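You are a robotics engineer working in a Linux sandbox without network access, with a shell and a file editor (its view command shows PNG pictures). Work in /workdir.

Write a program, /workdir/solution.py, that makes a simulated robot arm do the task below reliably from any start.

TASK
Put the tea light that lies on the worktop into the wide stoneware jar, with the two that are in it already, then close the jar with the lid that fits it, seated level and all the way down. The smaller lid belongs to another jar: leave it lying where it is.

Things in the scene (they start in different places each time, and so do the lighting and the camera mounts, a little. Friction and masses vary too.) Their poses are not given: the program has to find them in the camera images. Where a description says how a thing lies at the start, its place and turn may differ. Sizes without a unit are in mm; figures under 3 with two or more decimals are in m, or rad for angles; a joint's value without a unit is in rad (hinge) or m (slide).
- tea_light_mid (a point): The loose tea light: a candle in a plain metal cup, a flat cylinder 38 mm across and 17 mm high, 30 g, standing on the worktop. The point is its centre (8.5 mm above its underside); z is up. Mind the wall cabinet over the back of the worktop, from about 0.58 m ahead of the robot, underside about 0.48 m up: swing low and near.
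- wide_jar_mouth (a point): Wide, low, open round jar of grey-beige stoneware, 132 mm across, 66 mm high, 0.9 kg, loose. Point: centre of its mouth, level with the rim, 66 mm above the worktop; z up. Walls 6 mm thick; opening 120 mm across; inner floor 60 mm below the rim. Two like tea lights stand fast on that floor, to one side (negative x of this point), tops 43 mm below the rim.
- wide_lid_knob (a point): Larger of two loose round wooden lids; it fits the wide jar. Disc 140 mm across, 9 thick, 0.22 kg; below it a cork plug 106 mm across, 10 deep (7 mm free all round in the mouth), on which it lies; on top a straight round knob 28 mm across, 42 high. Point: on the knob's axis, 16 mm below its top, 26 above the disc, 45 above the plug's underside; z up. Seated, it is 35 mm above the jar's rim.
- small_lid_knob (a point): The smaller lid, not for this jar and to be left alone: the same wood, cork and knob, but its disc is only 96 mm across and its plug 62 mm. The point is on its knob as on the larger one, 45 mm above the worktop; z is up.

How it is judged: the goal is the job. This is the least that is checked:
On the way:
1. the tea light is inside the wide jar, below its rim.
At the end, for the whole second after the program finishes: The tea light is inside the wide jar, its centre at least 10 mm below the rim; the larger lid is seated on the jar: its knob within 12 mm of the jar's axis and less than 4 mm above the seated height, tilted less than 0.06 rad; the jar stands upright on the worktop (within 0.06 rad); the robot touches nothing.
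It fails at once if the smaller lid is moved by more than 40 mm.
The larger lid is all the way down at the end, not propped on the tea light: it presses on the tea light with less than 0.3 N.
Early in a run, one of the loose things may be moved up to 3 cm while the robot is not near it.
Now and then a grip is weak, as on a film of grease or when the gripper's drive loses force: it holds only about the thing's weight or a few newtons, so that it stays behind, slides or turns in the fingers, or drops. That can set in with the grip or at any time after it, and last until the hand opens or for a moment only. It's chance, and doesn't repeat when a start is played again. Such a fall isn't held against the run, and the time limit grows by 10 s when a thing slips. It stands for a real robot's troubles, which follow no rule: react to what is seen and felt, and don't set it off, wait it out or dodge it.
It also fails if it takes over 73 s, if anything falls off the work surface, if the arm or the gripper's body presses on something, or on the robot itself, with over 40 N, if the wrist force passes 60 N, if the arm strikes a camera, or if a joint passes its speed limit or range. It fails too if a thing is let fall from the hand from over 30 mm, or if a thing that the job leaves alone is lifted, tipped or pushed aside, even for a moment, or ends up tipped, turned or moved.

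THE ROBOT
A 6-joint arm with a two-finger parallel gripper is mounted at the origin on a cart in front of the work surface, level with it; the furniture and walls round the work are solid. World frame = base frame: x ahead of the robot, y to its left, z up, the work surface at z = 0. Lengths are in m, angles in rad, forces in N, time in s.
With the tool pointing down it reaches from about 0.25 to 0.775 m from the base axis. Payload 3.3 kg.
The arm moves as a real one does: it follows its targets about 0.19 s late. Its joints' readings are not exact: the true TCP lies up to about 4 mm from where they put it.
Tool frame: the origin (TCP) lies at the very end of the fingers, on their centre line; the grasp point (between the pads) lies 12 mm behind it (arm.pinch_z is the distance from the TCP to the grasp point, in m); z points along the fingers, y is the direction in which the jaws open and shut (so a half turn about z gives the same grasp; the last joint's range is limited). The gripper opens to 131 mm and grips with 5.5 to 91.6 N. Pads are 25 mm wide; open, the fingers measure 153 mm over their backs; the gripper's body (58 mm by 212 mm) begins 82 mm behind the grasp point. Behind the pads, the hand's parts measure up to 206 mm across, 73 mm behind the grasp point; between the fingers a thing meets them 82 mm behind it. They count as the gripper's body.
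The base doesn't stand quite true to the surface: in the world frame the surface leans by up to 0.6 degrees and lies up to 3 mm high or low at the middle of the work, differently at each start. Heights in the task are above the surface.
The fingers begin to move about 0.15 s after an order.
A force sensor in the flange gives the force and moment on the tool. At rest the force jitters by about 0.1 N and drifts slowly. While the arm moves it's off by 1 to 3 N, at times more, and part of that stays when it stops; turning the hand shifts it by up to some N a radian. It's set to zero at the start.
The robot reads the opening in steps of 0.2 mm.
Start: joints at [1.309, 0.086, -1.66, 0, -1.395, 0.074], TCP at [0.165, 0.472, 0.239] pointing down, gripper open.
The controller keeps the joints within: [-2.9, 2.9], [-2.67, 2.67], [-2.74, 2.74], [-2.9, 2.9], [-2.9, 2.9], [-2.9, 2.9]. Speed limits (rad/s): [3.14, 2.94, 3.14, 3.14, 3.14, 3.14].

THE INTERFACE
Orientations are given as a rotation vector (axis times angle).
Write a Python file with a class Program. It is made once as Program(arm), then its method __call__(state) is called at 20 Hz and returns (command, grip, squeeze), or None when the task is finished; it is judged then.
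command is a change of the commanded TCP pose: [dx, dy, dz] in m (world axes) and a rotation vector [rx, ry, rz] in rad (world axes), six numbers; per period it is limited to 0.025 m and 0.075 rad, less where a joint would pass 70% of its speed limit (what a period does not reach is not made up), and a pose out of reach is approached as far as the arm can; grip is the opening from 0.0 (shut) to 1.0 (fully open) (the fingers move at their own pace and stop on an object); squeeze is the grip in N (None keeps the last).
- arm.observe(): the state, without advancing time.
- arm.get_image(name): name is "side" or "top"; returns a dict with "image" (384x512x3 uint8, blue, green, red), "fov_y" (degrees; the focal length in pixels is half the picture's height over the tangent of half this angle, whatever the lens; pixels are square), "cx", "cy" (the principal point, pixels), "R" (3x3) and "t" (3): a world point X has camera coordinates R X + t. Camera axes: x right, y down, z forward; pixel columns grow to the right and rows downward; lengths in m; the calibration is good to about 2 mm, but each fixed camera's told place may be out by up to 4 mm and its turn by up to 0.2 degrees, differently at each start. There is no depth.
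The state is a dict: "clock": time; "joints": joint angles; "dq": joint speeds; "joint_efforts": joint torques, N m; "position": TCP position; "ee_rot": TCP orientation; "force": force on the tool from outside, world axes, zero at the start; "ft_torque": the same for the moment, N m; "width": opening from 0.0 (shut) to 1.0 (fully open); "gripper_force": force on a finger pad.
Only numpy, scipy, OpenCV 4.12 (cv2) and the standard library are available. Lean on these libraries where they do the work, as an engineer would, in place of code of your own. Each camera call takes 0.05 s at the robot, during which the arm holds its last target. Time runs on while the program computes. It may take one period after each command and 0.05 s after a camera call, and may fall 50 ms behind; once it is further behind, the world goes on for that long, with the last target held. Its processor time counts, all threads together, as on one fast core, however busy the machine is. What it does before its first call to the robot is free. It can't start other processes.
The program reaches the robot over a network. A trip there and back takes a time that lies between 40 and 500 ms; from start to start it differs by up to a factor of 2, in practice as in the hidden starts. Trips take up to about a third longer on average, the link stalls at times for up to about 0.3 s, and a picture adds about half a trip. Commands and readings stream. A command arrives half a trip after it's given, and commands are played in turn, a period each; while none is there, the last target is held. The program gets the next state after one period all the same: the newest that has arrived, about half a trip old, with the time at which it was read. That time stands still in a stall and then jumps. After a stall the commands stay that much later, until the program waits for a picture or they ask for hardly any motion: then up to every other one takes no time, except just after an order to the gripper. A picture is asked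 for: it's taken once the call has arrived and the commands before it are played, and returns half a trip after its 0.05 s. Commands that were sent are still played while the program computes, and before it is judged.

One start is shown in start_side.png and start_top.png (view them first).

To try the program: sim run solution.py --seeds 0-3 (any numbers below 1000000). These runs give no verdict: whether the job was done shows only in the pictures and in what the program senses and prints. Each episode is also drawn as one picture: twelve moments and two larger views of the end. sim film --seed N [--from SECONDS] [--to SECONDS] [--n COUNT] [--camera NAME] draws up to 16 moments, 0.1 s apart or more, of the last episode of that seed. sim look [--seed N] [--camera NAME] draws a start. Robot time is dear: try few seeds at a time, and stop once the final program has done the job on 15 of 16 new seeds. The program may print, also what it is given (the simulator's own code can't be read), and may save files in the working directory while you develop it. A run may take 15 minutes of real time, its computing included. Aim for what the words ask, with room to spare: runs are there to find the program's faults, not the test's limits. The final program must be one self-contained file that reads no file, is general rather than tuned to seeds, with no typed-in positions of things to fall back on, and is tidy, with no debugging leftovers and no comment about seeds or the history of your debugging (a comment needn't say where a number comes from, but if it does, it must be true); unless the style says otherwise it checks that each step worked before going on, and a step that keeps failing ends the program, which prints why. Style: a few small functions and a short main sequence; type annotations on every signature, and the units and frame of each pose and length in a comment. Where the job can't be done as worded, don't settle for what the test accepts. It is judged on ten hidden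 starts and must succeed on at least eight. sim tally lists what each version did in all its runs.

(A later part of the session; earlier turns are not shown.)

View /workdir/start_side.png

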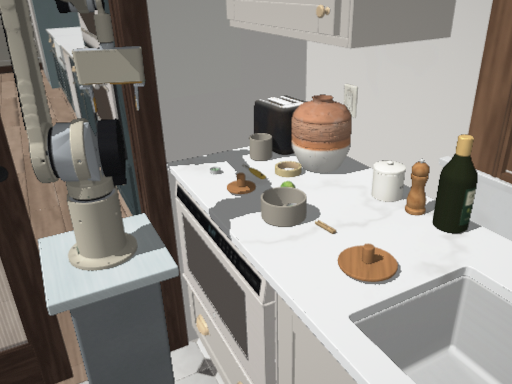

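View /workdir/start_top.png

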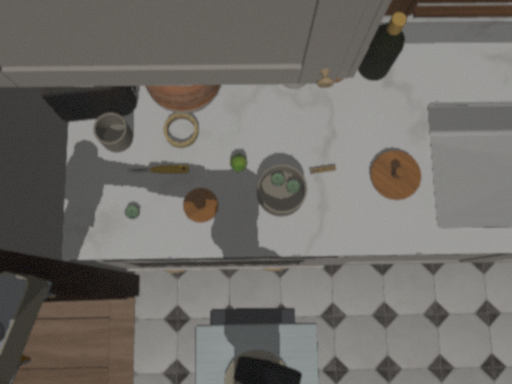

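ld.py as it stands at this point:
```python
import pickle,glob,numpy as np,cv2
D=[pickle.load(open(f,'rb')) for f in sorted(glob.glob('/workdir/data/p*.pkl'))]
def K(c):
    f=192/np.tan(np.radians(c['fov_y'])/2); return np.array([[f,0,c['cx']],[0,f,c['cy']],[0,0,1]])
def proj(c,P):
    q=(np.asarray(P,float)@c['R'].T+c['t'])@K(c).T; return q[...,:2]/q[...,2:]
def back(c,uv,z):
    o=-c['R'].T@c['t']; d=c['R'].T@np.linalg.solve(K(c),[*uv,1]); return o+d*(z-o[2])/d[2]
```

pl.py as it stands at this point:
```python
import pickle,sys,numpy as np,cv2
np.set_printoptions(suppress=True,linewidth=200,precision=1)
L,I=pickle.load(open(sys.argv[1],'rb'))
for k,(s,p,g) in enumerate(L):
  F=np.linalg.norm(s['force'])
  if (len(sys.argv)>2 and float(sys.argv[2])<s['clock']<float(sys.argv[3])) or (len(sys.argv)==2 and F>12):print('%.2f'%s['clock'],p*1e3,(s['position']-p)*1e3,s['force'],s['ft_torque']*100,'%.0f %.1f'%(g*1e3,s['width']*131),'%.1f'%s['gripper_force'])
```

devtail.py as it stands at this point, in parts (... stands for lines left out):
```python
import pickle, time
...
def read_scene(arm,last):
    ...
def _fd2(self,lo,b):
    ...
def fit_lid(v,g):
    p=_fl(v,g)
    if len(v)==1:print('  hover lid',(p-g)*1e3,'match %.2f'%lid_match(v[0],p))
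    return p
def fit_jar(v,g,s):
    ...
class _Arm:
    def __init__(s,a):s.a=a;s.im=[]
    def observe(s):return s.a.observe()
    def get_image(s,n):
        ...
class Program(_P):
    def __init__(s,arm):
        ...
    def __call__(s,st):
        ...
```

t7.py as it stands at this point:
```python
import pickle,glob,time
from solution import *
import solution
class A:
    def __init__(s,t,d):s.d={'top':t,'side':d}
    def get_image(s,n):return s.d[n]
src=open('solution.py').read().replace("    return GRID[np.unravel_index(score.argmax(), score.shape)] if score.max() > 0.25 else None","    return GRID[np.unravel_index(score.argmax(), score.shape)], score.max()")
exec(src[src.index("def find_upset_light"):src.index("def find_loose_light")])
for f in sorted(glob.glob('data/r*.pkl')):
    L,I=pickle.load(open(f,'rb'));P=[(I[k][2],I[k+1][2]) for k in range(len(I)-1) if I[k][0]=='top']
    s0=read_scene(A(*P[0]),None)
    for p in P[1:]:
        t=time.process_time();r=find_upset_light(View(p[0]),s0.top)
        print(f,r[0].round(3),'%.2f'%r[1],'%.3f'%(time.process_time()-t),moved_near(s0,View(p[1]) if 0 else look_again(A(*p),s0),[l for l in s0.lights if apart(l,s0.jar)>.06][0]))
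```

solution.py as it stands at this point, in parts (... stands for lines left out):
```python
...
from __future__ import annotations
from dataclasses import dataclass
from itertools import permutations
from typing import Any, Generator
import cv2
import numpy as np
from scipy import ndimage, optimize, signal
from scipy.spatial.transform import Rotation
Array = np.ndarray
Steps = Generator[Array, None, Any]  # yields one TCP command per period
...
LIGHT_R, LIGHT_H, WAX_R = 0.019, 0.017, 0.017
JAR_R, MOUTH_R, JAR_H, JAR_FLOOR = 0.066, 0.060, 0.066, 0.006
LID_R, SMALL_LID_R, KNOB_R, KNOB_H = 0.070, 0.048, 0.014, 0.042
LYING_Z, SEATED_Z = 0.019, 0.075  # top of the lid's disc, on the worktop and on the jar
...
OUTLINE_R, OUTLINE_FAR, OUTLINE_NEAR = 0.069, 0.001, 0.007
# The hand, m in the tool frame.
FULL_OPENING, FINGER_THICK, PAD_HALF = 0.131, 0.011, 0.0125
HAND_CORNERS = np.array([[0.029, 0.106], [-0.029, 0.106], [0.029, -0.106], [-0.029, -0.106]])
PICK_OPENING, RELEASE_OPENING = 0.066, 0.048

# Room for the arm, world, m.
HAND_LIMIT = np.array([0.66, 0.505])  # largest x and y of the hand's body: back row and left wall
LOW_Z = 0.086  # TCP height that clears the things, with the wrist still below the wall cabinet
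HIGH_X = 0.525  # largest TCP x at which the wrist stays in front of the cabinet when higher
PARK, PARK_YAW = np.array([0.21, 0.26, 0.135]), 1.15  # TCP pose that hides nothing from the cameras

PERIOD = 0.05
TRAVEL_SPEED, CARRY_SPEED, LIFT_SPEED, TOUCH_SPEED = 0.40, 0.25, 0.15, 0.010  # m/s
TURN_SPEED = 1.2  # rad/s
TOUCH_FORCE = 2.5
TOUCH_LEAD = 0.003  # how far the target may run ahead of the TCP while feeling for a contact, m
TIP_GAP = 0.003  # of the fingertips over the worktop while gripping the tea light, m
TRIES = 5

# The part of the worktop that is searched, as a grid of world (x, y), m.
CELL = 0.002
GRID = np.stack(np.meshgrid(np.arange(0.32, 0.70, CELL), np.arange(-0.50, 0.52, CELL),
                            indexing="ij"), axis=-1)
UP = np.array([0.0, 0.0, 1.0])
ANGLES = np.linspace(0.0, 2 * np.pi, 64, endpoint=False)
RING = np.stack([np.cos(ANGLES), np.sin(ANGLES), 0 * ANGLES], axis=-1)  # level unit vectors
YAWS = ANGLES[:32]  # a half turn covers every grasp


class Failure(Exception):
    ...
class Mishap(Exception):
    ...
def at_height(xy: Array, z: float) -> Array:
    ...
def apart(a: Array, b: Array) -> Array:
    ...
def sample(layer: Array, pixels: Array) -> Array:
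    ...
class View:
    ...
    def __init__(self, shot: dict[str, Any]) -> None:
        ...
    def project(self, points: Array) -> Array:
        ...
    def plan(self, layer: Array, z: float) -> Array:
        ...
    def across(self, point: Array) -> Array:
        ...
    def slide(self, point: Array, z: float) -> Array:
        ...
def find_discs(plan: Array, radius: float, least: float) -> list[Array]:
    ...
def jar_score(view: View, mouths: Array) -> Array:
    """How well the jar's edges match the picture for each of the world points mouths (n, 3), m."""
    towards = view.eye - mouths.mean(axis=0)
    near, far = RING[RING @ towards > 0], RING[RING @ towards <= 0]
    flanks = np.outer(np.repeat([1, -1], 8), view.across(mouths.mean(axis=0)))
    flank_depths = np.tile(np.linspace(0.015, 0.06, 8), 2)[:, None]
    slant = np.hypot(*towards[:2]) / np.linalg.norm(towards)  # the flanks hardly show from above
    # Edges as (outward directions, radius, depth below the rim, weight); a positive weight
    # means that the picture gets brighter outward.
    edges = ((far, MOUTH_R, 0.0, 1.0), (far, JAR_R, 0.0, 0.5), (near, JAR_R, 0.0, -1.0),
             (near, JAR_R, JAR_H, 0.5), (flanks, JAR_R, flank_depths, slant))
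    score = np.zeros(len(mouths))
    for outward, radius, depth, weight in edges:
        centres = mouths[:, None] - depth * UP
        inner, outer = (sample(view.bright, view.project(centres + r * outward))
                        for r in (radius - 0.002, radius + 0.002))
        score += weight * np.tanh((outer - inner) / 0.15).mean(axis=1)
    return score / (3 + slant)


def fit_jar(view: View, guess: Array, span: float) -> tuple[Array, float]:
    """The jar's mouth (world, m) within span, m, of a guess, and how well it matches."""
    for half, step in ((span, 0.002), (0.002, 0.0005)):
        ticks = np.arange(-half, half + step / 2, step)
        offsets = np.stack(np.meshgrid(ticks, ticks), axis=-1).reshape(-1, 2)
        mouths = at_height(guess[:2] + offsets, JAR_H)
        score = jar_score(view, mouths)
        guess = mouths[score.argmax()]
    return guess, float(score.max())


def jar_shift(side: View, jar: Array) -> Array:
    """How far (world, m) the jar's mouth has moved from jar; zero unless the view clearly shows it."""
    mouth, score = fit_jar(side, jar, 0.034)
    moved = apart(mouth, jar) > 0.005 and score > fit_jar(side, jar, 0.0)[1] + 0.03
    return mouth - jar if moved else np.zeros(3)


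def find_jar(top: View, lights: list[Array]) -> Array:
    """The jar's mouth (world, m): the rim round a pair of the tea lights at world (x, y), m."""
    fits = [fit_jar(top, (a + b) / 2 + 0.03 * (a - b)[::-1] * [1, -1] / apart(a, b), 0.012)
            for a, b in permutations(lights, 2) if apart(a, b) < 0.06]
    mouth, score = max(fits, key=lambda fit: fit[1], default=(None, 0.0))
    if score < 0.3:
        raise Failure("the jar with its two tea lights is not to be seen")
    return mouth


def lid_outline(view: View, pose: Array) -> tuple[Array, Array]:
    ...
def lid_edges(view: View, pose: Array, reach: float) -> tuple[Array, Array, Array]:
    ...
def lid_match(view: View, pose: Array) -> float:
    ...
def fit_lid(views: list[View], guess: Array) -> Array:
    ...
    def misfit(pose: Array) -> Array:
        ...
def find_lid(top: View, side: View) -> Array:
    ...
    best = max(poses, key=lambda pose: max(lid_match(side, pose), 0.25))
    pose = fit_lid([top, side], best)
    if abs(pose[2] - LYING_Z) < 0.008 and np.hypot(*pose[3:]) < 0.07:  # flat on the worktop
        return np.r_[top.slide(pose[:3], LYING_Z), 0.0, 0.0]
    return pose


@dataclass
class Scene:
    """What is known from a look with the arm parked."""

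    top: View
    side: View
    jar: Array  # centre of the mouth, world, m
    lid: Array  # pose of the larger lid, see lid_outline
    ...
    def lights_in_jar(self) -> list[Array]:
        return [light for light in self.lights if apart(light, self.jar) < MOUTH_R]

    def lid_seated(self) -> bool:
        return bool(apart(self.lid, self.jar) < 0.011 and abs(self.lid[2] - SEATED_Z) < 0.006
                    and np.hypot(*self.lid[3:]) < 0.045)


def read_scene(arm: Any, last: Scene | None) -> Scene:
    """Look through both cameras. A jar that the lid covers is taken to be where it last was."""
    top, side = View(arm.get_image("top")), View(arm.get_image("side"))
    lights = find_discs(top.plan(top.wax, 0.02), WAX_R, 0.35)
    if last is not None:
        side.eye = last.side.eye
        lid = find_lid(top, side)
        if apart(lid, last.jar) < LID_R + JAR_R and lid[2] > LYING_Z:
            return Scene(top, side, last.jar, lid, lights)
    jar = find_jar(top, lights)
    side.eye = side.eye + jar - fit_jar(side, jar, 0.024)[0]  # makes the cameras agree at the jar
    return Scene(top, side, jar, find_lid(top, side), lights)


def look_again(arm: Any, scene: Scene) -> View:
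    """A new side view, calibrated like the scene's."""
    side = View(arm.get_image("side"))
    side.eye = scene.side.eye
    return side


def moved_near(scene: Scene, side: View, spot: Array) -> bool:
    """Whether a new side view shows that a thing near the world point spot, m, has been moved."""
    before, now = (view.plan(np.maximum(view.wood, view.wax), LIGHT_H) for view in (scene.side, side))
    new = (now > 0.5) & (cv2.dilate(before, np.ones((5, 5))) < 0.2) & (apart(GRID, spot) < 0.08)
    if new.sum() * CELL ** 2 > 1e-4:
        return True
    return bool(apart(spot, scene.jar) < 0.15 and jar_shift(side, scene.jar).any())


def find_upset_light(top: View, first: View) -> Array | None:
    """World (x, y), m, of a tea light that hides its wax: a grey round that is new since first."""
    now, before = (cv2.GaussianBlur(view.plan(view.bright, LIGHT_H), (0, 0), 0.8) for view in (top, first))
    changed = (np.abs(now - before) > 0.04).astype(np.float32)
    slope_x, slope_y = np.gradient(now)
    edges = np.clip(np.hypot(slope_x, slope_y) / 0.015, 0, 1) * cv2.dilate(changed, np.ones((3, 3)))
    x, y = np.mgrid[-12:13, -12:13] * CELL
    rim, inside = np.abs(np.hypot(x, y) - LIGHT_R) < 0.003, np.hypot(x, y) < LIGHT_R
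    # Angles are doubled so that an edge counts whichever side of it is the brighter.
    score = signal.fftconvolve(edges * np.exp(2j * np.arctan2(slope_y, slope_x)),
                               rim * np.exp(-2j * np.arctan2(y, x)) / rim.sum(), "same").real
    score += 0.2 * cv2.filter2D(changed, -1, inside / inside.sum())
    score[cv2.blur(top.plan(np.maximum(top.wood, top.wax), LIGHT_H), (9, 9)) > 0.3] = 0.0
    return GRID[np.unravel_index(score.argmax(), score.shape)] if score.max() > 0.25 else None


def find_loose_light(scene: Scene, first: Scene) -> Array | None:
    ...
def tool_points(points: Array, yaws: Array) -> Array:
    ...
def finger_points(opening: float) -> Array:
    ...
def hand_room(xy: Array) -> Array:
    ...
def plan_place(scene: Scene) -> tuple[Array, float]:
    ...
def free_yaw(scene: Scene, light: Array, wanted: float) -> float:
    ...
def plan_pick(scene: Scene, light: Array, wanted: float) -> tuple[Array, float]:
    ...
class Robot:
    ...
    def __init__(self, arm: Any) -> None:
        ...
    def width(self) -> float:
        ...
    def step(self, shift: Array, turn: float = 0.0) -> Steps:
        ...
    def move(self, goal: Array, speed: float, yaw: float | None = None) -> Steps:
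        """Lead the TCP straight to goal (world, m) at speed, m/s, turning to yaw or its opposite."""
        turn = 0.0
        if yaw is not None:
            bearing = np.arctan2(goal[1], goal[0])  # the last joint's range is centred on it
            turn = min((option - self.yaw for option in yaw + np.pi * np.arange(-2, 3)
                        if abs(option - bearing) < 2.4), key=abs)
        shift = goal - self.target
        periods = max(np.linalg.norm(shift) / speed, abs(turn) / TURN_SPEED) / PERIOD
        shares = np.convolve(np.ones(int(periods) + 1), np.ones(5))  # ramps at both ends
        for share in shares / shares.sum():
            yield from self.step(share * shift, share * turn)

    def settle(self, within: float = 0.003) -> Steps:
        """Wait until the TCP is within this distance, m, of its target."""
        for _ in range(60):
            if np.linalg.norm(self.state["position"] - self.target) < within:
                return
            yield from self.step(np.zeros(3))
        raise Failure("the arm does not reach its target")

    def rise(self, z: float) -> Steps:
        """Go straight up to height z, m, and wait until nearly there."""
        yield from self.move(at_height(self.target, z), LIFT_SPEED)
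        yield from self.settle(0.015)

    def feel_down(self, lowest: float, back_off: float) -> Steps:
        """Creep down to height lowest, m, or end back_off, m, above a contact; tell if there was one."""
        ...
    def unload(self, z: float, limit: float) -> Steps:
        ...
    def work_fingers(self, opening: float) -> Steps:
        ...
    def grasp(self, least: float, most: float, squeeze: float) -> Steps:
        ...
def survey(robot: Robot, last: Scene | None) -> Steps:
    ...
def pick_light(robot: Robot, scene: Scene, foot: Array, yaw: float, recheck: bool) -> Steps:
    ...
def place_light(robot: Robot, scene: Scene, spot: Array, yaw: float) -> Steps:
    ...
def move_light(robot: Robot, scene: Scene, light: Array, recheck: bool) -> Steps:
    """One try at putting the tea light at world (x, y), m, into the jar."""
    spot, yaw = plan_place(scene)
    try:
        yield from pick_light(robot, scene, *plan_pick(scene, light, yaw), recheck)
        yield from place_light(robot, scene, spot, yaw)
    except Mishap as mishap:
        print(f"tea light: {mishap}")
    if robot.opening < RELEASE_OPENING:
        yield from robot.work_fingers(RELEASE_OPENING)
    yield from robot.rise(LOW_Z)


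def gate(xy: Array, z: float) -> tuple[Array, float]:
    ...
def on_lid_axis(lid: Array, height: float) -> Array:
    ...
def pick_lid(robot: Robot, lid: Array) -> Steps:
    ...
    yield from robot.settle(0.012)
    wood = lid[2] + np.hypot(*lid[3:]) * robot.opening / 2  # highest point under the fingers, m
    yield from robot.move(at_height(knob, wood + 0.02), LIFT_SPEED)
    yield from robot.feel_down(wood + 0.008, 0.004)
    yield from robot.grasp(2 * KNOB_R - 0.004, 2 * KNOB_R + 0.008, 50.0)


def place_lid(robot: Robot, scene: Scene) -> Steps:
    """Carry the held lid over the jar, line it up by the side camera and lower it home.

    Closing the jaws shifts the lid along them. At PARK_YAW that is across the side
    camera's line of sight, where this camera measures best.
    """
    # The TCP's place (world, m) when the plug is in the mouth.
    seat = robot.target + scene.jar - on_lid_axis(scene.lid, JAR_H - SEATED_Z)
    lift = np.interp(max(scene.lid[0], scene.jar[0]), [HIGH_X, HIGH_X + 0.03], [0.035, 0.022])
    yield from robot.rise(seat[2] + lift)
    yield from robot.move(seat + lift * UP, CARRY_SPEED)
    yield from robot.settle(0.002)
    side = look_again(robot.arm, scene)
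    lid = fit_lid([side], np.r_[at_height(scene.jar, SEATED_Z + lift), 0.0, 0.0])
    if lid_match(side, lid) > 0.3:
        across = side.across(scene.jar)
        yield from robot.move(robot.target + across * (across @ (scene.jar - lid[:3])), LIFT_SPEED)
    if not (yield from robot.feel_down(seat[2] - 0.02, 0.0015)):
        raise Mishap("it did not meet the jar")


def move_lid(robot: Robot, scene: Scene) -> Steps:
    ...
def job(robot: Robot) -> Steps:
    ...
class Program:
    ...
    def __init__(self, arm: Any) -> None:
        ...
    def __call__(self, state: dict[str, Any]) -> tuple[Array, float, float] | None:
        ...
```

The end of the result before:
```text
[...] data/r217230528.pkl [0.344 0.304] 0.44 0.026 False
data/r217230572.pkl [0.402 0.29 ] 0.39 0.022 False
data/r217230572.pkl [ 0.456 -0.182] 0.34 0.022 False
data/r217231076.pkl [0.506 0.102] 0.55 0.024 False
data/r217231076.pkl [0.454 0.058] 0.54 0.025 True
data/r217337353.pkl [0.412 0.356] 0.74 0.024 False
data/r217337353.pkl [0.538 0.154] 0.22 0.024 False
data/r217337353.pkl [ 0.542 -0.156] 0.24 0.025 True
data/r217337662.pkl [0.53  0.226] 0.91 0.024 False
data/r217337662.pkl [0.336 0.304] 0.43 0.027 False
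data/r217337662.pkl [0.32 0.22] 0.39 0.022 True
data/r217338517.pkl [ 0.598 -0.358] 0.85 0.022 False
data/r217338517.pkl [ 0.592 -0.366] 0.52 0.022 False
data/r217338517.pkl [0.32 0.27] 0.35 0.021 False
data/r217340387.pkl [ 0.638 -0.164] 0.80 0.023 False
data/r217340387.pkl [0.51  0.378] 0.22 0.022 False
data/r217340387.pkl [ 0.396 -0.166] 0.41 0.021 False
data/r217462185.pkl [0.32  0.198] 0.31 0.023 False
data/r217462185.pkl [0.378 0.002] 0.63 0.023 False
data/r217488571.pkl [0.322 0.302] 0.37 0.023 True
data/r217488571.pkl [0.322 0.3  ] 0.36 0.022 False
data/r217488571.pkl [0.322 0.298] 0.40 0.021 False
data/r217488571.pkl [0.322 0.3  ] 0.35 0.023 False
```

```bash
cd /workdir; python3 - <<'E'
s=open('solution.py').read()
s=s.replace('''    return GRID[np.unravel_index(score.argmax(), score.shape)] if score.max() > 0.25 else None''','''    score[apart(GRID, PARK) < 0.16] = 0.0  # the parked hand shows there
    return GRID[np.unravel_index(score.argmax(), score.shape)] if score.max() > 0.3 else None''')
open('solution.py','w').write(s)
E
(cat solution.py devtail.py; echo "DR={'light':(.10,.17),'lid':(.04,.09)}"; cat droptail.py) > drop.py; sim run drop.py --seeds 8-11
```

```text
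seed 8: stopped at 83.00 s: out of time (83.0 s, 0.26 s of it while the program computed)
  peaks (forces smoothed over 0.04 s; joint_speed as a share of its limit): {'wrist_N': 30.38, 'joint_speed': 0.54}
  printed:
    t1.0 jar [ 445.7 -101.5] lid [451.1 110.6  19.    0.    0. ] off [  5.4 212.1] lights [[414, 254], [468, -130], [422, -132]]
      t6.6 feel True [414.  253.8  19.5] lowest -15.0 yaw 1.67 w 66.0
    tea light: a finger came down on something
    t8.4 jar [ 445.7 -101.5] lid [451.1 110.6  19.    0.    0. ] off [  5.4 212.1] lights [[430, 258], [468, -130], [422, -132]]
      t16.7 feel True [429.8 257.9   5. ] lowest -15.0 yaw 1.67 w 66.0
      DROP light 19.3667 [437.2  73.8  87.5]
    tea light: it slipped out of the fingers
    t22.6 jar [ 445.5 -101. ] lid [451.  110.6  19.    0.    0. ] off [  5.5 211.6] lights [[468, -130], [438, -16], [422, -130]]
      t31.1 feel True [437.8 -15.9   5.1] lowest -15.0 yaw 1.67 w 66.0
      hover jar [0. 1.] 0.37
      t38.6 feel True [443.7 -83.7  13.1] lowest -10.1 yaw 1.57 w 36.8
    t41.6 jar [ 445.7 -101.5] lid [451.1 110.6  19.    0.    0. ] off [  5.4 212.1] lights [[444, -84], [468, -130], [422, -132]]
      t45.8 feel False [451.2 110.7  28.6] lowest 27.0 yaw 1.15 w 66.0
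      DROP lid 48.1333 [451.4  16.2 120.1]
    lid: it slipped out of the fingers
    t51.2 jar [ 445.7 -101.5] lid [422.4 -75.6  82.5 138.3  19.1] off [-23.3  25.9] lights []
      t55.5 feel False [422.9 -78.3  97.1] lowest 95.1 yaw 1.15 w 66.0
      hover lid [ 12.   17.   -9.8 126.4 -70. ] match 0.76
      t62.0 feel True [ 442.7 -104.1  102.6] lowest 67.5 yaw 1.15 w 27.0
    t65.0 jar [ 445.7 -101.5] lid [ 441.6 -102.7   83.1 -133.  -151.9] off [-4.1 -1.2] lights []
      t69.5 feel False [438.5 -99.7  99.3] lowest 97.7 yaw 1.15 w 66.0
      hover lid [  10.6   19.7  -10.8 -102.6 -144.3] match 0.67
    /workdir/data/r217797543.pkl
      t76.6 feel True [441.6 -97.6 102.7] lowest 69.5 yaw 1.15 w 28.8
    t79.5 jar [ 445.7 -101.5] lid [ 444.5 -101.    83.5 -118.  -179. ] off [-1.2  0.5] lights []
seed 9: stopped at 73.00 s: out of time (73.0 s, 0.34 s of it while the program computed)
  peaks (forces smoothed over 0.04 s; joint_speed as a share of its limit): {'wrist_N': 26.81, 'joint_speed': 0.52}
  printed:
    t1.0 jar [478.4 230.3] lid [487.5  28.7  19.    0.    0. ] off [   9.1 -201.6] lights [[496, -90], [508, 206], [464, 196]]
      t9.7 feel True [495.7 -89.8   5. ] lowest -15.0 yaw 1.67 w 66.0
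    tea light: the fingers closed to 1 mm
    t13.8 jar [478.4 230.3] lid [487.5  28.6  19.    0.    0. ] off [   9.1 -201.7] lights [[498, -58], [508, 206], [464, 196]]
      t22.6 feel True [497.7 -57.8   5. ] lowest -15.0 yaw 1.67 w 66.0
      DROP light 24.8833 [494.2  25.9  88.1]
    tea light: it slipped out of the fingers
    t27.3 jar [478.4 230.3] lid [487.5  28.7  19.    0.    0. ] off [   9.1 -201.6] lights [[508, 206], [464, 196]]
      t35.6 feel True [457.7 138.    4.5] lowest -15.0 yaw 1.47 w 66.0
      DROP lid 37.3 [458.9 138.5  70.6]
    tea light: it slipped out of the fingers
    t39.6 jar [478.4 230.3] lid [487.5  28.6  19.    0.    0. ] off [   9.2 -201.6] lights [[518, 136], [508, 206], [464, 196]]
      t47.9 feel True [517.9 136.1   4.4] lowest -15.0 yaw 1.67 w 66.0
      hover jar [0. 0.] 0.52
      t56.4 feel True [475.8 248.2  12.2] lowest -11.0 yaw 1.67 w 36.9
    t59.3 jar [478.4 230.3] lid [487.5  28.7  19.    0.    0. ] off [   9.1 -201.6] lights [[482, 248], [508, 206], [464, 196]]
      t64.2 feel False [487.6  28.8  28.7] lowest 27.0 yaw 1.15 w 66.0
      hover lid [16.2 18.8 -6.7  5.5 -5. ] match 0.86
    /workdir/data/r217775304.pkl
seed 10: ran (48.31 s, 0.15 s of it while the program computed)
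  peaks (forces smoothed over 0.04 s; joint_speed as a share of its limit): {'wrist_N': 27.75, 'joint_speed': 0.44}
  printed:
    t1.1 jar [469.2  -5.6] lid [ 530.4 -162.    19.     0.     0. ] off [  61.3 -156.5] lights [[478, 30], [504, -6], [422, -248]]
      t9.6 feel True [ 421.7 -247.6    6.3] lowest -15.0 yaw 0.79 w 66.0
      DROP light 11.6 [ 428.1 -211.8   87.4]
    tea light: it slipped out of the fingers
    t14.7 jar [469.2  -5.6] lid [ 516.2 -152.    19.     0.     0. ] off [  47.  -146.4] lights [[478, 30], [504, -6], [422, -108]]
      t23.5 feel True [ 421.8 -107.7    6.6] lowest -15.0 yaw -0.98 w 66.0
      hover jar [0.5 0.5] 0.37
      t32.0 feel True [455.8 -19.8  14.6] lowest -8.7 yaw -2.36 w 36.8
    t36.7 jar [469.2  -5.6] lid [ 516.2 -152.    19.     0.     0. ] off [  47.  -146.4] lights [[458, -20], [478, 30], [504, -6]]
      t41.5 feel False [ 516.3 -151.7   28.9] lowest 27.0 yaw 1.15 w 66.0
      DROP lid 43.5583 [ 505.5 -122.9  118.9]
    stopped: the arm does not reach its target
    /workdir/data/r217761249.pkl
seed 11: ran (53.35 s, 0.28 s of it while the program computed)
  peaks (forces smoothed over 0.04 s; joint_speed as a share of its limit): {'wrist_N': 19.85, 'joint_speed': 0.4}
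  printed:
    t1.0 jar [440.  -57.4] lid [472.6 397.3  19.    0.    0. ] off [ 32.6 454.6] lights [[462, -30], [542, -244], [470, -74]]
    tea light: something has been moved since the last look
    t5.8 jar [440.  -57.9] lid [472.7 397.3  19.    0.    0. ] off [ 32.7 455.2] lights [[470, -74], [462, -30], [546, -264]]
      t14.5 feel True [ 546.  -263.8    4.2] lowest -15.0 yaw 0.10 w 66.0
      DROP light 16.675 [ 504.7 -200.1   87.7]
    tea light: it slipped out of the fingers
    t19.8 jar [440.  -57.4] lid [472.7 397.3  19.    0.    0. ] off [ 32.7 454.7] lights [[470, -74], [462, -30]]
      t28.1 feel True [ 457.9 -193.8    3.2] lowest -15.0 yaw 0.10 w 66.0
      DROP lid 30.15 [ 448.8 -164.7   86.8]
      hover jar [0. 0.] 0.49
    tea light: it slipped out of the fingers
    t33.3 jar [440.  -57.4] lid [472.7 397.3  19.    0.    0. ] off [ 32.7 454.6] lights [[470, -74], [462, -30]]
      t37.7 feel False [472.9 397.4  28.7] lowest 27.0 yaw 1.15 w 66.0
      hover lid [  4.8  14.7  -5.5  -6.3 -23.3] match 0.77
      t48.8 feel True [443.  -58.4  87. ] lowest 63.0 yaw 1.15 w 27.0
    t51.6 jar [440.  -57.4] lid [438.9 -56.6  75.7 -19.2   2. ] off [-1.1  0.8] lights []
    done: the tea light is in the jar and the lid is seated
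    /workdir/data/r217778735.pkl
seed 8 drawn, picture: /workdir/pics/film_31_8.png
seed 9 drawn, picture: /workdir/pics/film_31_9.png
seed 10 drawn, picture: /workdir/pics/film_31_10.png
seed 11 drawn, picture: /workdir/pics/film_31_11.png
4 run
```

```bash
cd /workdir; cat > sheet.py <<'E'
import pickle,numpy as np,cv2,sys
from ld import proj
R=[]
for a in sys.argv[1:]:
  f,x,y,ks=a.split(':');L,I=pickle.load(open('data/r%s.pkl'%f,'rb'));r=[]
  print([(k,i[0],round(i[1],1)) for k,i in enumerate(I)])
  for k in ks.split(','):
    c=I[int(k)][2];r.append(cv2.resize(cv2.getRectSubPix(c['image'],(100,100),tuple(proj(c,[float(x),float(y),.04]))),None,fx=3,fy=3,interpolation=cv2.INTER_CUBIC))
  R.append(np.hstack(r+[r[0]*0]*(6-len(r))))
cv2.imwrite('pics/a.png',np.vstack(R))
E
python3 sheet.py 217797543:.42:.25:1,2,4 217775304:.5:-.07:1,2,4 217797543:.445:-.1:-8,-7,-5,-4,-3,-2 217778735:.45:-.13:-10,-9,-7,-6,-5,-4; python3 pl.py data/r217761249.pkl 43.4 45; python3 pl.py data/r217761249.pkl 46.5 47
```

View /workdir/pics/a.png

View /workdir/pics/film_31_10.png

```text
[(0, 'top', 1.0), (1, 'side', 1.0), (2, 'side', 2.5), (3, 'top', 8.4), (4, 'side', 8.4), (5, 'top', 22.6), (6, 'side', 22.6), (7, 'side', 33.3), (8, 'top', 41.6), (9, 'side', 41.6), (10, 'top', 51.2), (11, 'side', 51.2), (12, 'side', 57.4), (13, 'top', 65.0), (14, 'side', 65.0), (15, 'side', 71.2)]
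[(0, 'top', 1.0), (1, 'side', 1.0), (2, 'side', 3.2), (3, 'top', 13.8), (4, 'side', 13.8), (5, 'top', 27.3), (6, 'side', 27.3), (7, 'top', 39.6), (8, 'side', 39.6), (9, 'side', 50.5), (10, 'top', 59.3), (11, 'side', 59.3), (12, 'side', 67.4)]
[(0, 'top', 1.0), (1, 'side', 1.0), (2, 'side', 2.5), (3, 'top', 8.4), (4, 'side', 8.4), (5, 'top', 22.6), (6, 'side', 22.6), (7, 'side', 33.3), (8, 'top', 41.6), (9, 'side', 41.6), (10, 'top', 51.2), (11, 'side', 51.2), (12, 'side', 57.4), (13, 'top', 65.0), (14, 'side', 65.0), (15, 'side', 71.2)]
[(0, 'top', 1.0), (1, 'side', 1.0), (2, 'side', 3.4), (3, 'top', 5.8), (4, 'side', 5.8), (5, 'top', 19.8), (6, 'side', 19.8), (7, 'side', 30.7), (8, 'top', 33.3), (9, 'side', 33.3), (10, 'side', 41.8), (11, 'top', 51.6), (12, 'side', 51.6)]
43.41 [494.5 -84.4 118. ] [ 21.2 -63.    1.5] [ 0.1 -2.4 -1.8] [-16.7 -13.   -3.9] 0 27.3 32.1
43.45 [490.9 -73.1 118. ] [ 22.9 -69.3   1.6] [ 0.2 -1.4 -2.4] [-17.   -9.5  -1.5] 0 27.3 32.1
43.51 [487.3 -61.9 118. ] [ 22.4 -70.9   1.2] [ 0.5 -1.2 -2.8] [-5.9 -5.5 -3. ] 0 27.3 32.1
43.56 [483.7 -50.6 118. ] [ 21.9 -72.3   0.9] [-1.2 -0.8 -1.8] [-4.2  1.4 -2.2] 0 27.3 32.1
43.61 [480.  -39.4 118. ] [ 22.  -73.1   0.8] [-1.4 -0.2 -2.1] [ 0.8  2.1 -2.6] 0 27.3 32.1
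43.66 [476.4 -28.1 118. ] [ 22.3 -73.7   1. ] [-1.7 -1.  -2.4] [ 1.6 -0.3 -2.2] 0 27.3 32.1
43.71 [473.5 -19.1 118. ] [ 21.9 -71.8   1.2] [ 1.2 -2.  -1.4] [-0.1 -0.2  0.7] 0 27.3 32.1
43.76 [471.4 -12.3 118. ] [ 20.7 -67.5   1.4] [ 0.4 -1.2 -1.6] [0.2 0.3 0.2] 0 27.3 32.1
43.81 [469.9  -7.8 118. ] [ 18.7 -60.9   1.5] [ 0.1 -0.9 -2.2] [ 1.1 -0.7 -1.4] 0 27.3 32.1
43.86 [469.2  -5.6 118. ] [ 15.9 -52.    1.6] [ 0.2 -0.6 -0.2] [ 1.8 -0.9 -1.6] 0 30.7 0.0
43.90 [469.2  -5.6 118. ] [ 13.1 -42.8   1.7] [-0.6  1.5  0. ] [ 2.8 -0.6  0.1] 0 32.1 0.0
43.96 [469.2  -5.6 118. ] [  9.4 -30.8   1.9] [-1.2  1.   0. ] [ 5.1  0.1 -1.3] 0 32.9 0.0
44.01 [469.2  -5.6 118. ] [  6.5 -21.9   2. ] [ 0.   0.6 -0.5] [-0.8 -3.3  1.8] 0 33.1 0.2
44.06 [469.2  -5.6 118. ] [  4.  -14.5   2.1] [-2.2  1.8 -1.6] [11.8  0.7 -1.9] 0 33.1 0.0
44.11 [469.2  -5.6 118. ] [ 2.4 -9.1  2. ] [-0.1  0.7 -1.7] [ 16.8 -29.7  -0.8] 0 28.1 0.8
44.16 [469.2  -5.6 118. ] [ 1.3 -5.6  1.8] [-1.6 -3.1  2.4] [-58.2  27.7  -1.3] 0 24.4 49.2
44.20 [469.2  -5.6 118. ] [ 0.9 -3.8  1.8] [-0.4 -3.7  9.9] [-75.2  20.2   1.3] 0 24.0 50.1
44.26 [469.2  -5.6 118. ] [ 1.  -2.4  2. ] [-0.8 -4.9  8.2] [-79.1  28.6   0.8] 0 23.8 49.9
44.30 [469.2  -5.6 118. ] [ 1.  -1.8  2.1] [-0.8 -3.9  8.2] [-79.8  25.3   1.4] 0 23.8 50.1
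44.36 [469.2  -5.6 118. ] [ 0.9 -1.4  2.1] [-0.  -4.6  7.8] [-82.7  18.3   1.1] 0 23.8 50.1
44.41 [469.2  -5.6 118. ] [ 0.9 -1.2  2.1] [ 0.2 -4.6  7.9] [-83.3  16.5   3.8] 0 23.8 50.2
44.46 [469.2  -5.6 118. ] [ 0.9 -1.   2.1] [ 0.5 -4.6  7.9] [-83.8  14.6   4.4] 0 23.8 50.2
44.51 [469.2  -5.6 118. ] [ 0.8 -1.   2.1] [ 0.2 -4.7  7.8] [-84.7  12.9   3.3] 0 23.8 50.2
44.56 [469.2  -5.6 118. ] [ 0.8 -0.9  2.1] [ 0.2 -4.5  7.8] [-84.   11.4   0.8] 0 23.8 50.2
44.61 [469.2  -5.6 118. ] [ 0.8 -0.9  2.1] [ 0.3 -4.6  8.1] [-85.3  10.5   2.7] 0 23.8 50.2
44.66 [469.2  -5.6 118. ] [ 0.8 -0.9  2.1] [ 0.4 -4.5  8.1] [-85.7  10.3   2.7] 0 23.8 50.2
44.71 [469.2  -5.6 118. ] [ 0.8 -0.9  2.1] [ 0.4 -4.4  8. ] [-85.1  12.1   1.8] 0 23.8 50.2
44.76 [469.2  -5.6 118. ] [ 0.8 -0.9  2.1] [ 0.3 -4.4  7.9] [-86.1  11.9   3.2] 0 23.8 50.2
44.81 [469.2  -5.6 118. ] [ 0.8 -0.9  2.1] [ 0.5 -4.4  8.2] [-86.   11.6   2.8] 0 23.8 50.2
44.86 [469.2  -5.6 118. ] [ 0.8 -0.9  2.1] [ 0.4 -4.5  8.2] [-85.   10.7   4.1] 0 23.8 50.2
44.90 [469.2  -5.6 118. ] [ 0.8 -0.9  2.1] [ 0.1 -4.5  8.2] [-85.7  11.    1.8] 0 23.8 50.2
44.95 [469.2  -5.6 118. ] [ 0.8 -0.9  2.1] [ 0.3 -4.4  8.2] [-85.8  10.1   3.3] 0 23.8 50.2
46.51 [469.2  -5.6 118. ] [ 0.8 -0.9  2.1] [ 0.4 -4.8  8.2] [-85.4  10.9   1.6] 0 23.8 50.2
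46.56 [469.2  -5.6 118. ] [ 0.8 -0.9  2.1] [ 0.4 -4.4  8.1] [-87.2  11.5   3.3] 0 23.8 50.2
46.61 [469.2  -5.6 118. ] [ 0.8 -0.9  2.1] [ 0.6 -4.5  8.1] [-86.4  11.5   2.9] 0 23.8 50.2
46.66 [469.2  -5.6 118. ] [ 0.8 -0.9  2.1] [ 0.3 -4.7  8.1] [-85.9  11.6   4.9] 0 23.8 50.2
46.71 [469.2  -5.6 118. ] [ 0.8 -0.9  2.1] [ 0.4 -4.6  8.1] [-85.6  10.4   4. ] 0 23.8 50.2
46.76 [469.2  -5.6 118. ] [ 0.8 -0.9  2.1] [ 0.5 -4.5  7.9] [-85.8   9.5   3.5] 0 23.8 50.2
46.80 [469.2  -5.6 118. ] [ 0.8 -0.9  2.1] [ 0.4 -4.6  7.9] [-84.1  10.9   3.3] 0 23.8 50.2
46.86 [469.2  -5.6 118. ] [ 0.8 -0.9  2.1] [ 0.4 -4.4  8.1] [-86.2  11.8   3.1] 0 23.8 50.2
46.91 [469.2  -5.6 118. ] [ 0.8 -0.9  2.1] [ 0.3 -4.6  8.1] [-85.   11.8   3.8] 0 23.8 50.2
```

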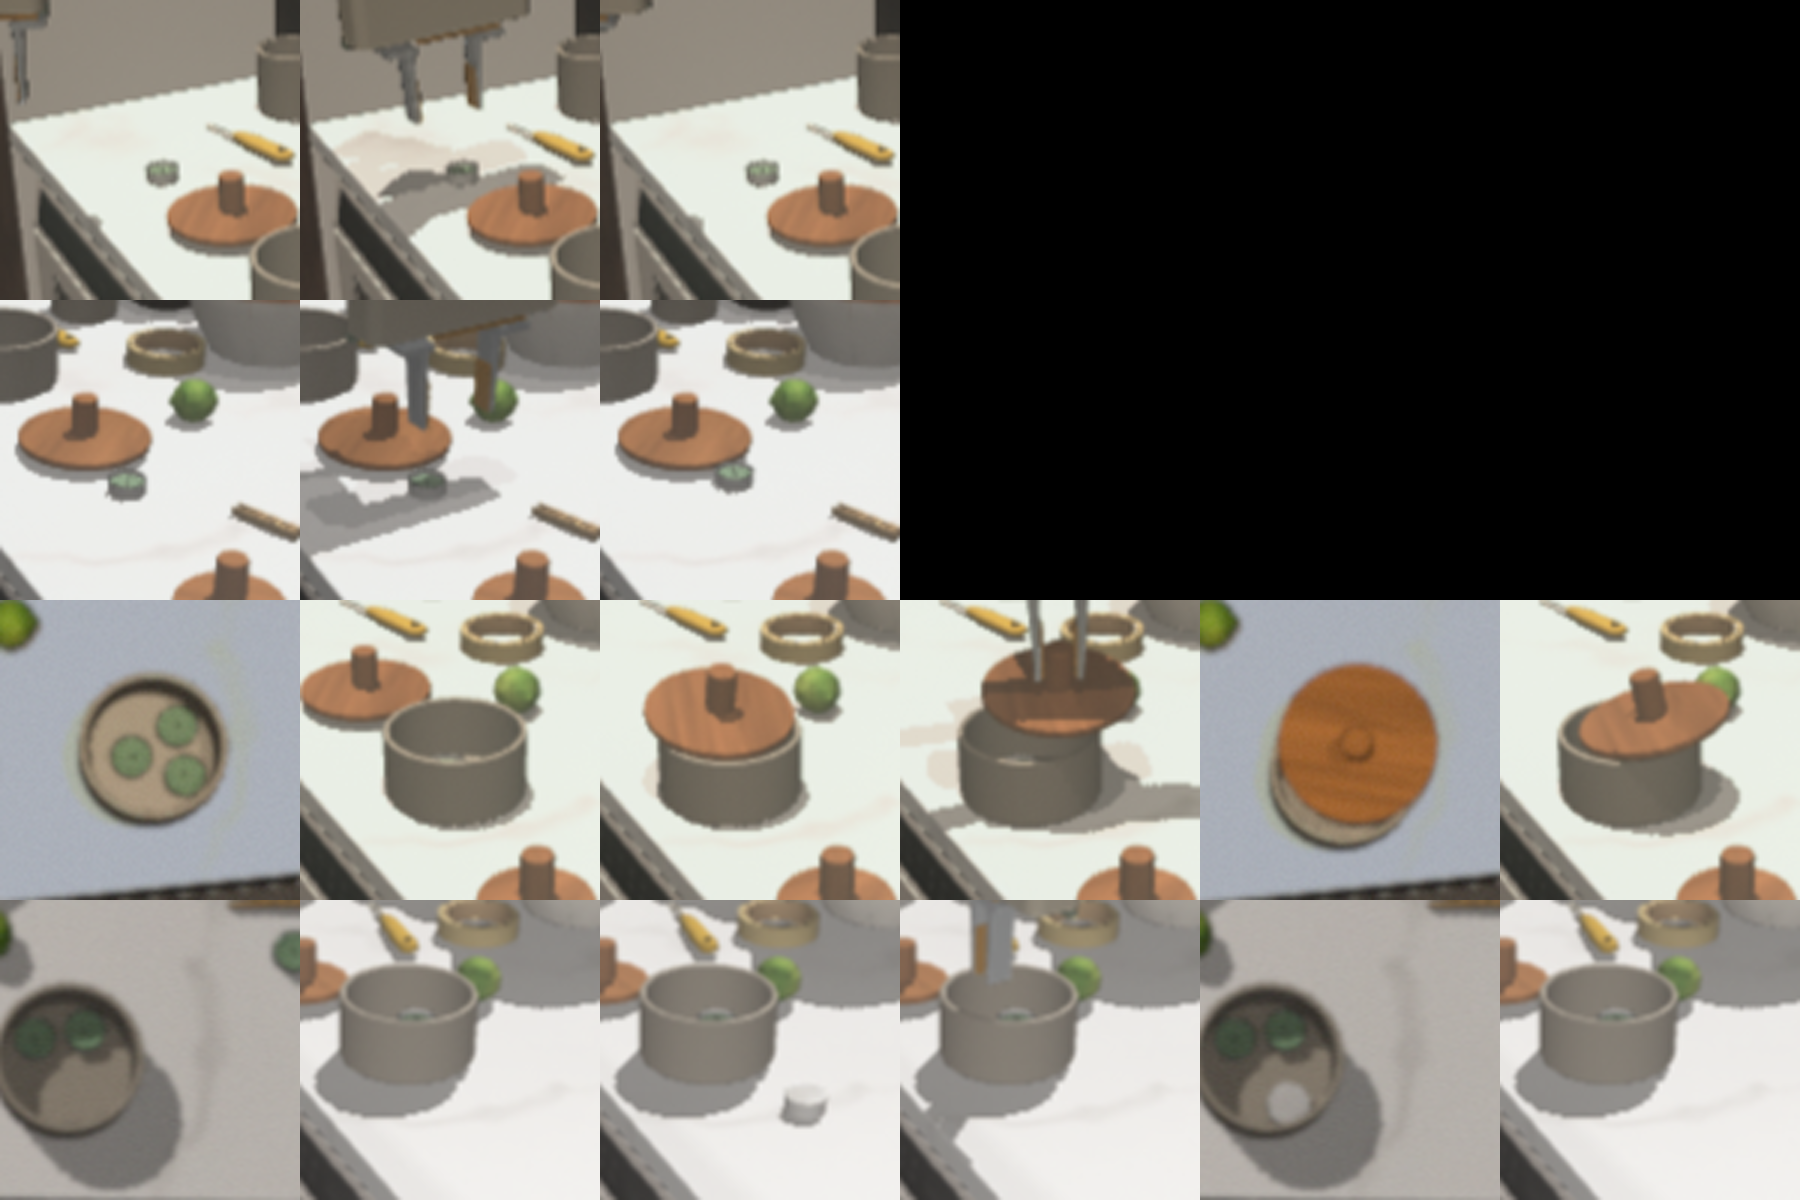

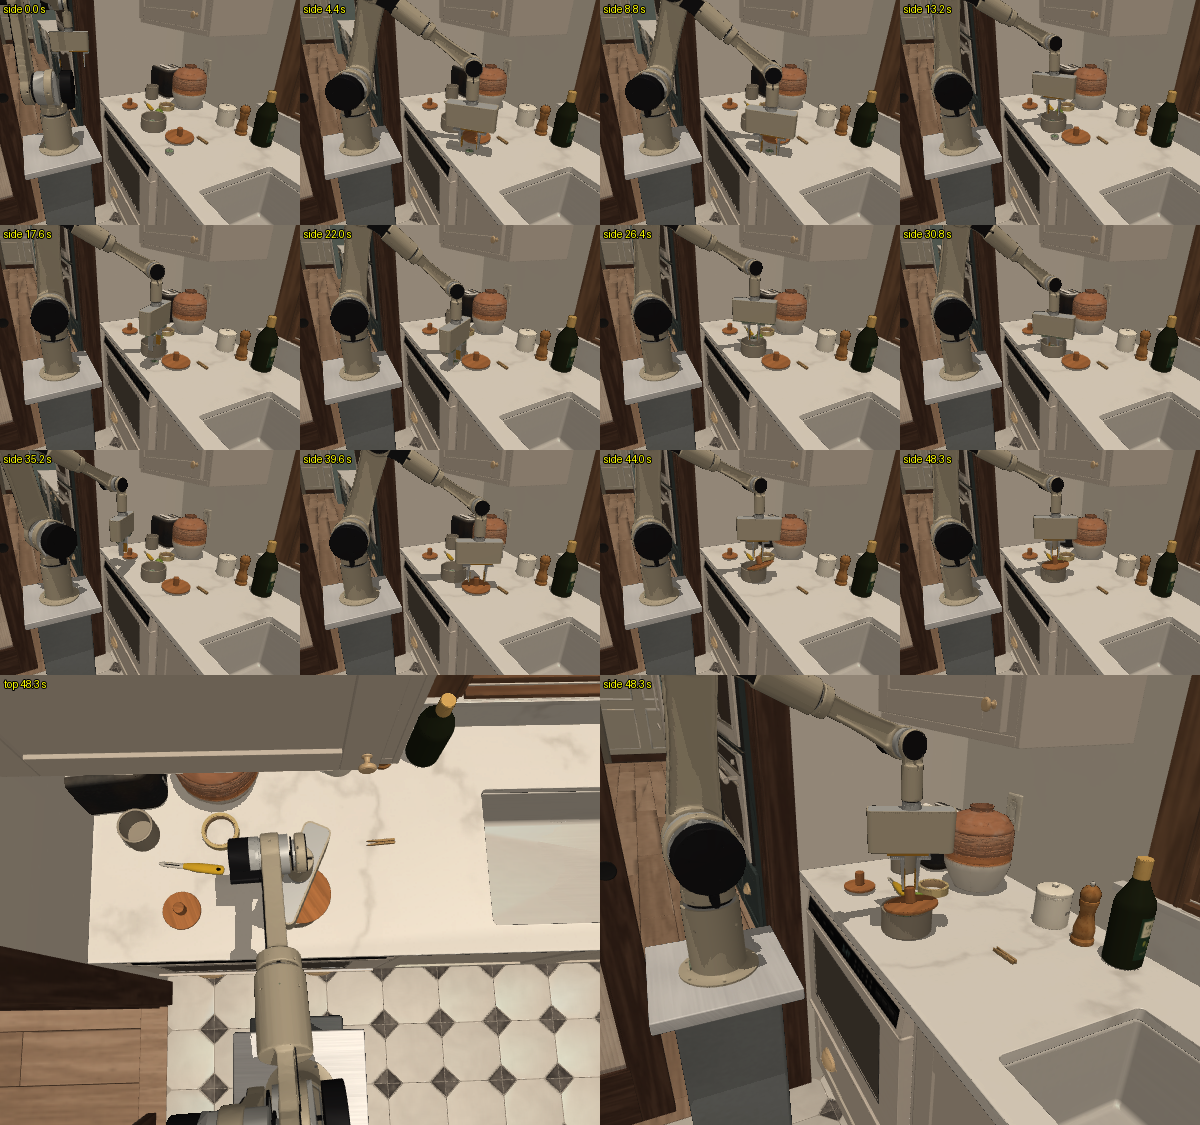

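```bash
cd /workdir; python3 - <<'E'
s=open('solution.py').read()
def rep(a,b):
    global s
    assert s.count(a)==1,(s.count(a),a)
    s=s.replace(a,b)
def between(a,b,new):
    global s
    i=s.index(a);j=s.index(b,i);s=s[:i]+new+s[j:]
rep('''        inner, outer = (sample(view.bright, view.project(centres + r * outward))
                        for r in (radius - 0.002, radius + 0.002))
        score += weight * np.tanh((outer - inner) / 0.15).mean(axis=1)
''','''        inner, outer = (view.project(centres + r * outward) for r in (radius - 0.002, radius + 0.002))
        step = sample(view.bright, outer) - sample(view.bright, inner)
        uncovered = 1.0 - np.maximum(sample(view.wood, inner), sample(view.wood, outer))
        score += weight * (uncovered * np.tanh(step / 0.15)).mean(axis=1)
''')
rep("def fit_jar(view: View,","def fit_jar(views: list[View],")
rep("score = jar_score(view, mouths)","score = np.mean([jar_score(view, mouths) for view in views], axis=0)")
rep("fit_jar(side, jar, 0.034)","fit_jar([side], jar, 0.034)")
rep("fit_jar(side, jar, 0.0)[1]","jar_score(side, jar[None])[0]")
rep("fit_jar(top, (a + b)","fit_jar([top], (a + b)")
between("def read_scene","def look_again",'''def something_moved(before: View, now: View, where: Array) -> bool:
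    """Whether wood or wax has newly appeared in the cells of GRID marked in where."""
    old, new = (view.plan(np.maximum(view.wood, view.wax), LIGHT_H) for view in (before, now))
    appeared = (new > 0.5) & (cv2.dilate(old, np.ones((5, 5))) < 0.2) & where
    return bool(appeared.sum() * CELL ** 2 > 1e-4)


def look(arm: Any) -> tuple[View, View]:
    """A top view and a side view between which nothing has moved."""
    before = View(arm.get_image("top"))
    for _ in range(TRIES):
        side, top = View(arm.get_image("side")), View(arm.get_image("top"))
        if not something_moved(before, top, CLEAR_OF_HAND):
            return top, side
        before = top
    raise Failure("the things on the worktop do not come to rest")


def read_scene(arm: Any, last: Scene | None) -> Scene:
    """Find the things with both cameras. A jar under the lid is sought where it last was."""
    top, side = look(arm)
    lights = find_discs(top.plan(top.wax, 0.02), WAX_R, 0.35)
    if last is not None:
        side.eye = last.side.eye
        scene = Scene(top, side, last.jar, find_lid(top, side), lights)
        if apart(scene.lid, last.jar) < LID_R + JAR_R and scene.lid[2] > LYING_Z:
            if not scene.lid_seated():
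                scene.jar = fit_jar([top, side], last.jar, 0.034)[0]
            return scene
    jar = find_jar(top, lights)
    side.eye = side.eye + jar - fit_jar([side], jar, 0.024)[0]  # makes the cameras agree at the jar
    return Scene(top, side, jar, find_lid(top, side), lights)


''')
between("    before, now = (view.plan(np.maximum(view.wood, view.wax), LIGHT_H) for view in (scene.side, side))","def find_upset",'''    return (something_moved(scene.side, side, apart(GRID, spot) < 0.08)
            or bool(apart(spot, scene.jar) < 0.15 and jar_shift(side, scene.jar).any()))


''')
rep("    score[apart(GRID, PARK) < 0.16] = 0.0  # the parked hand shows there\n","    score[~CLEAR_OF_HAND] = 0.0\n")
rep("UP = np.array","CLEAR_OF_HAND = np.linalg.norm(GRID - PARK[:2], axis=-1) > 0.16  # cells the parked hand stays out of\nUP = np.array")
rep('''@dataclass
class Scene''','''def find_held_lid(side: View, expected: Array) -> Array | None:
    """Centre of the disc's top (world, m) of a lid in the hand, at or below the expected one.

    One camera gives no depth, so the lid is taken to be as far away as expected.
    """
    poses = [np.r_[expected - sag * UP, 0.0, 0.0] for sag in np.arange(0.0, 0.04, 0.005)]
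    pose = fit_lid([side], max(poses, key=lambda pose: lid_match(side, pose)))
    if lid_match(side, pose) < 0.3:
        return None
    return side.eye + (pose[:3] - side.eye) * apart(expected, side.eye) / apart(pose, side.eye)


@dataclass
class Scene''')
between("    def settle","    def rise",'''    def settle(self, within: float = 0.003) -> Steps:
        """Wait until the TCP is within this distance, m, of its target, or rests just short of it."""
        for period in range(60):
            error = np.linalg.norm(self.state["position"] - self.target)
            if error < within or (period > 25 and error < 0.008):
                return
            yield from self.step(np.zeros(3))
        raise Failure("the arm does not reach its target")

''')
rep("< 2.4), key=abs)","< 2.0), key=abs)")
rep("LOW_Z = 0.086","LOW_Z = 0.090")
between("def place_lid","def job",'''def lift_lid(robot: Robot, scene: Scene, rise: float) -> Steps:
    """Lift the gripped lid by rise, m; put it back if it has slid down in the fingers."""
    gripped = robot.target[2]
    yield from robot.rise(gripped + rise)
    yield from robot.settle()
    expected = scene.lid[:3] + rise * UP
    lid = find_held_lid(look_again(robot.arm, scene), expected)
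    sag = 0.0 if lid is None else expected[2] - lid[2]
    if sag > 0.012:
        yield from robot.move(at_height(robot.target, gripped + min(sag + 0.012, rise)), LIFT_SPEED)
        yield from robot.feel_down(gripped - 0.005, 0.0015)
        raise Mishap(f"it slid {sag * 1000:.0f} mm down in the fingers")


def place_lid(robot: Robot, scene: Scene) -> Steps:
    """Carry the gripped lid over the jar, line it up by the side camera and lower it home.

    Closing the jaws shifts the lid along them. At PARK_YAW that is across the side
    camera's line of sight, where this camera measures best.
    """
    # The TCP's place (world, m) when the plug is in the mouth, and the carrying height over it, m.
    seat = robot.target + scene.jar - on_lid_axis(scene.lid, JAR_H - SEATED_Z)
    over = np.interp(max(scene.lid[0], scene.jar[0]), [HIGH_X, HIGH_X + 0.03], [0.035, 0.024])
    yield from lift_lid(robot, scene, seat[2] + over - robot.target[2])
    yield from robot.move(seat + over * UP, CARRY_SPEED)
    yield from robot.settle(0.002)
    side = look_again(robot.arm, scene)
    lid = find_held_lid(side, at_height(scene.jar, SEATED_Z + over))
    if lid is not None:
        across = side.across(scene.jar)
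        yield from robot.move(robot.target + across * (across @ (scene.jar - lid)), LIFT_SPEED)
    if not (yield from robot.feel_down(seat[2] - 0.02, 0.0015)):
        raise Mishap("it did not meet the jar")


def move_lid(robot: Robot, scene: Scene) -> Steps:
    """One try at seating the lid on the jar."""
    try:
        yield from pick_lid(robot, scene.lid)
        yield from place_lid(robot, scene)
    except Mishap as mishap:
        print(f"lid: {mishap}")
    above, opening = gate(robot.target, PARK[2])
    if robot.width() > KNOB_R:  # empty fingers stay shut: opening them could shove the knob
        yield from robot.work_fingers(opening)
    yield from robot.move(above, LIFT_SPEED)
    yield from robot.settle(0.008)


''')
rep('''    if robot.opening < RELEASE_OPENING:
''','''    if WAX_R / 2 < robot.width() < RELEASE_OPENING - 0.003:  # it is between the fingers
''')
rep("WAX_R / 2 < robot","LIGHT_H / 2 < robot")
open('solution.py','w').write(s)
t=open('devtail.py').read()
t=t.replace("    if len(v)==1:print('  hover lid',(p-g)*1e3,'match %.2f'%lid_match(v[0],p))\n","")
t+='''
_fh=find_held_lid
def find_held_lid(s,e):
    r=_fh(s,e);print('  held lid',None if r is None else (r-e)*1e3);return r
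'''
open('devtail.py','w').write(t)
E
cat > t8.py <<'E'
import pickle,glob,time
from solution import *
from ld import D
np.set_printoptions(suppress=True,linewidth=200,precision=1)
class A:
    def __init__(s,t,d):s.d={'top':t,'side':d}
    def get_image(s,n):return s.d[n]
print([something_moved(View(d['top']),View(d['top2']),CLEAR_OF_HAND) for d in D])
for d in D:
    s=read_scene(A(d['top'],d['side']),None);print(s.jar[:2]*1e3,(s.side.eye-View(d['side']).eye)[:2]*1e3,end=' ')
print()
L,I=pickle.load(open('data/r217797543.pkl','rb'))
s0=read_scene(A(I[8][2],I[9][2]),None);print(s0.jar*1e3);r=[]
for k in(10,13):
    t=time.process_time();s=read_scene(A(I[k][2],I[k+1][2]),s0);print(s.jar*1e3,s.lid*1e3,time.process_time()-t)
    for v,im in((s.top,I[k][2]),(s.side,I[k+1][2])):
        c=v.project(s.jar).round().astype(int)-50
        a=cv2.resize(im['image'][c[1]:c[1]+100,c[0]:c[0]+100],None,fx=4,fy=4,interpolation=cv2.INTER_CUBIC)
        for z in(0,JAR_H):
            for q in v.project(s.jar+JAR_R*RING-z*UP):cv2.circle(a,tuple(((q-c+.5)*4).astype(int)),1,(255,0,0),-1)
        r.append(a)
cv2.imwrite('pics/a.png',np.hstack(r))
for f in sorted(glob.glob('data/r*.pkl'))[:7]:
    L,I=pickle.load(open(f,'rb'));S=[i[2] for i in I if i[0]=='side'];T=[i[2] for i in I if i[0]=='top']
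    s1=read_scene(A(T[-2],S[2]),None);h=look_again(A(0,S[3]),s1)
    e=View(S[-1]);e.eye=s1.side.eye
    print([(find_held_lid(h,at_height(s1.jar,.11+k))-at_height(s1.jar,.11))*1e3 for k in(0,.015,.03)],(fit_jar([View(T[-1]),e],s1.jar,.034)[0]-s1.jar)*1e3)
E
python3 t8.py
```

View /workdir/pics/a.png

```text
[False, False, False, False, False, False, False, False, False, False, False, False, False, False, False, False]
[428.2 322.5] [-4.5 11.5] [520.5  53.4] [7. 1.] [471.9 110.8] [ 2.  -8.5] [433.7  70.4] [ 4. 11.] [ 533.5 -359. ] [0.5 4. ] [409.2 180.1] [-2.5  0. ] [ 466.7 -176.5] [-4.  -8.5] [ 434.6 -153.4] [ 5.5 -0.5] [ 445.7 -101.5] [-1.   8.5] [478.1 230.2] [12.5  3.5] [469.2  -5.6] [-0.5 -8. ] [440.  -57.4] [-5.5 -2.5] [495.8 -44.5] [ 4.5 -0.5] [464.9 407.8] [ 2.  -2.5] [457.2 175.9] [ 2.5 12. ] [452.4  49.6] [ 4.5 12.5] 
[ 445.7 -101.5   66. ]
[424.7 -91.   66. ] [422.4 -75.6  82.2 139.2  18.6] 0.09947755200000019
[425.2 -90.5  66. ] [ 441.5 -102.7   82.8 -132.4 -151.7] 0.0981746720000003
[array([ 5.7, -3. , -0.1]), array([ 5.7, -3. , -0.1]), array([ 5.7, -3. , -0.1])] [ 7.5 10.5  0. ]
[array([-2.3,  0.8, -1.7]), array([-2.3,  0.8, -1.7]), array([-2.3,  0.8, -1.7])] [1.  3.5 0. ]
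[array([ 6.3, -2.8,  2. ]), array([ 6.3, -2.8,  2. ]), array([ 6.3, -2.8,  2. ])] [0.5 2.5 0. ]
[array([-1.5,  0.6,  0.6]), array([-1.5,  0.6,  0.6]), array([-1.5,  0.6,  0.6])] [ 0. -2.  0.]
[array([ 4.2, -2. , -2.6]), array([ 4.2, -2. , -2.6]), array([ 4.2, -2. , -2.6])] [ 5.5 12.   0. ]
[array([ -1.9,   1.7, -18.5]), array([ -1.9,   1.7, -18.5]), array([ -1.9,   1.7, -18.4])] [3.5 1.  0. ]
[array([ 3. , -1.9, -0.4]), array([ 3. , -1.9, -0.4]), array([ 3. , -1.9, -0.4])] [1. 1. 0.]
```

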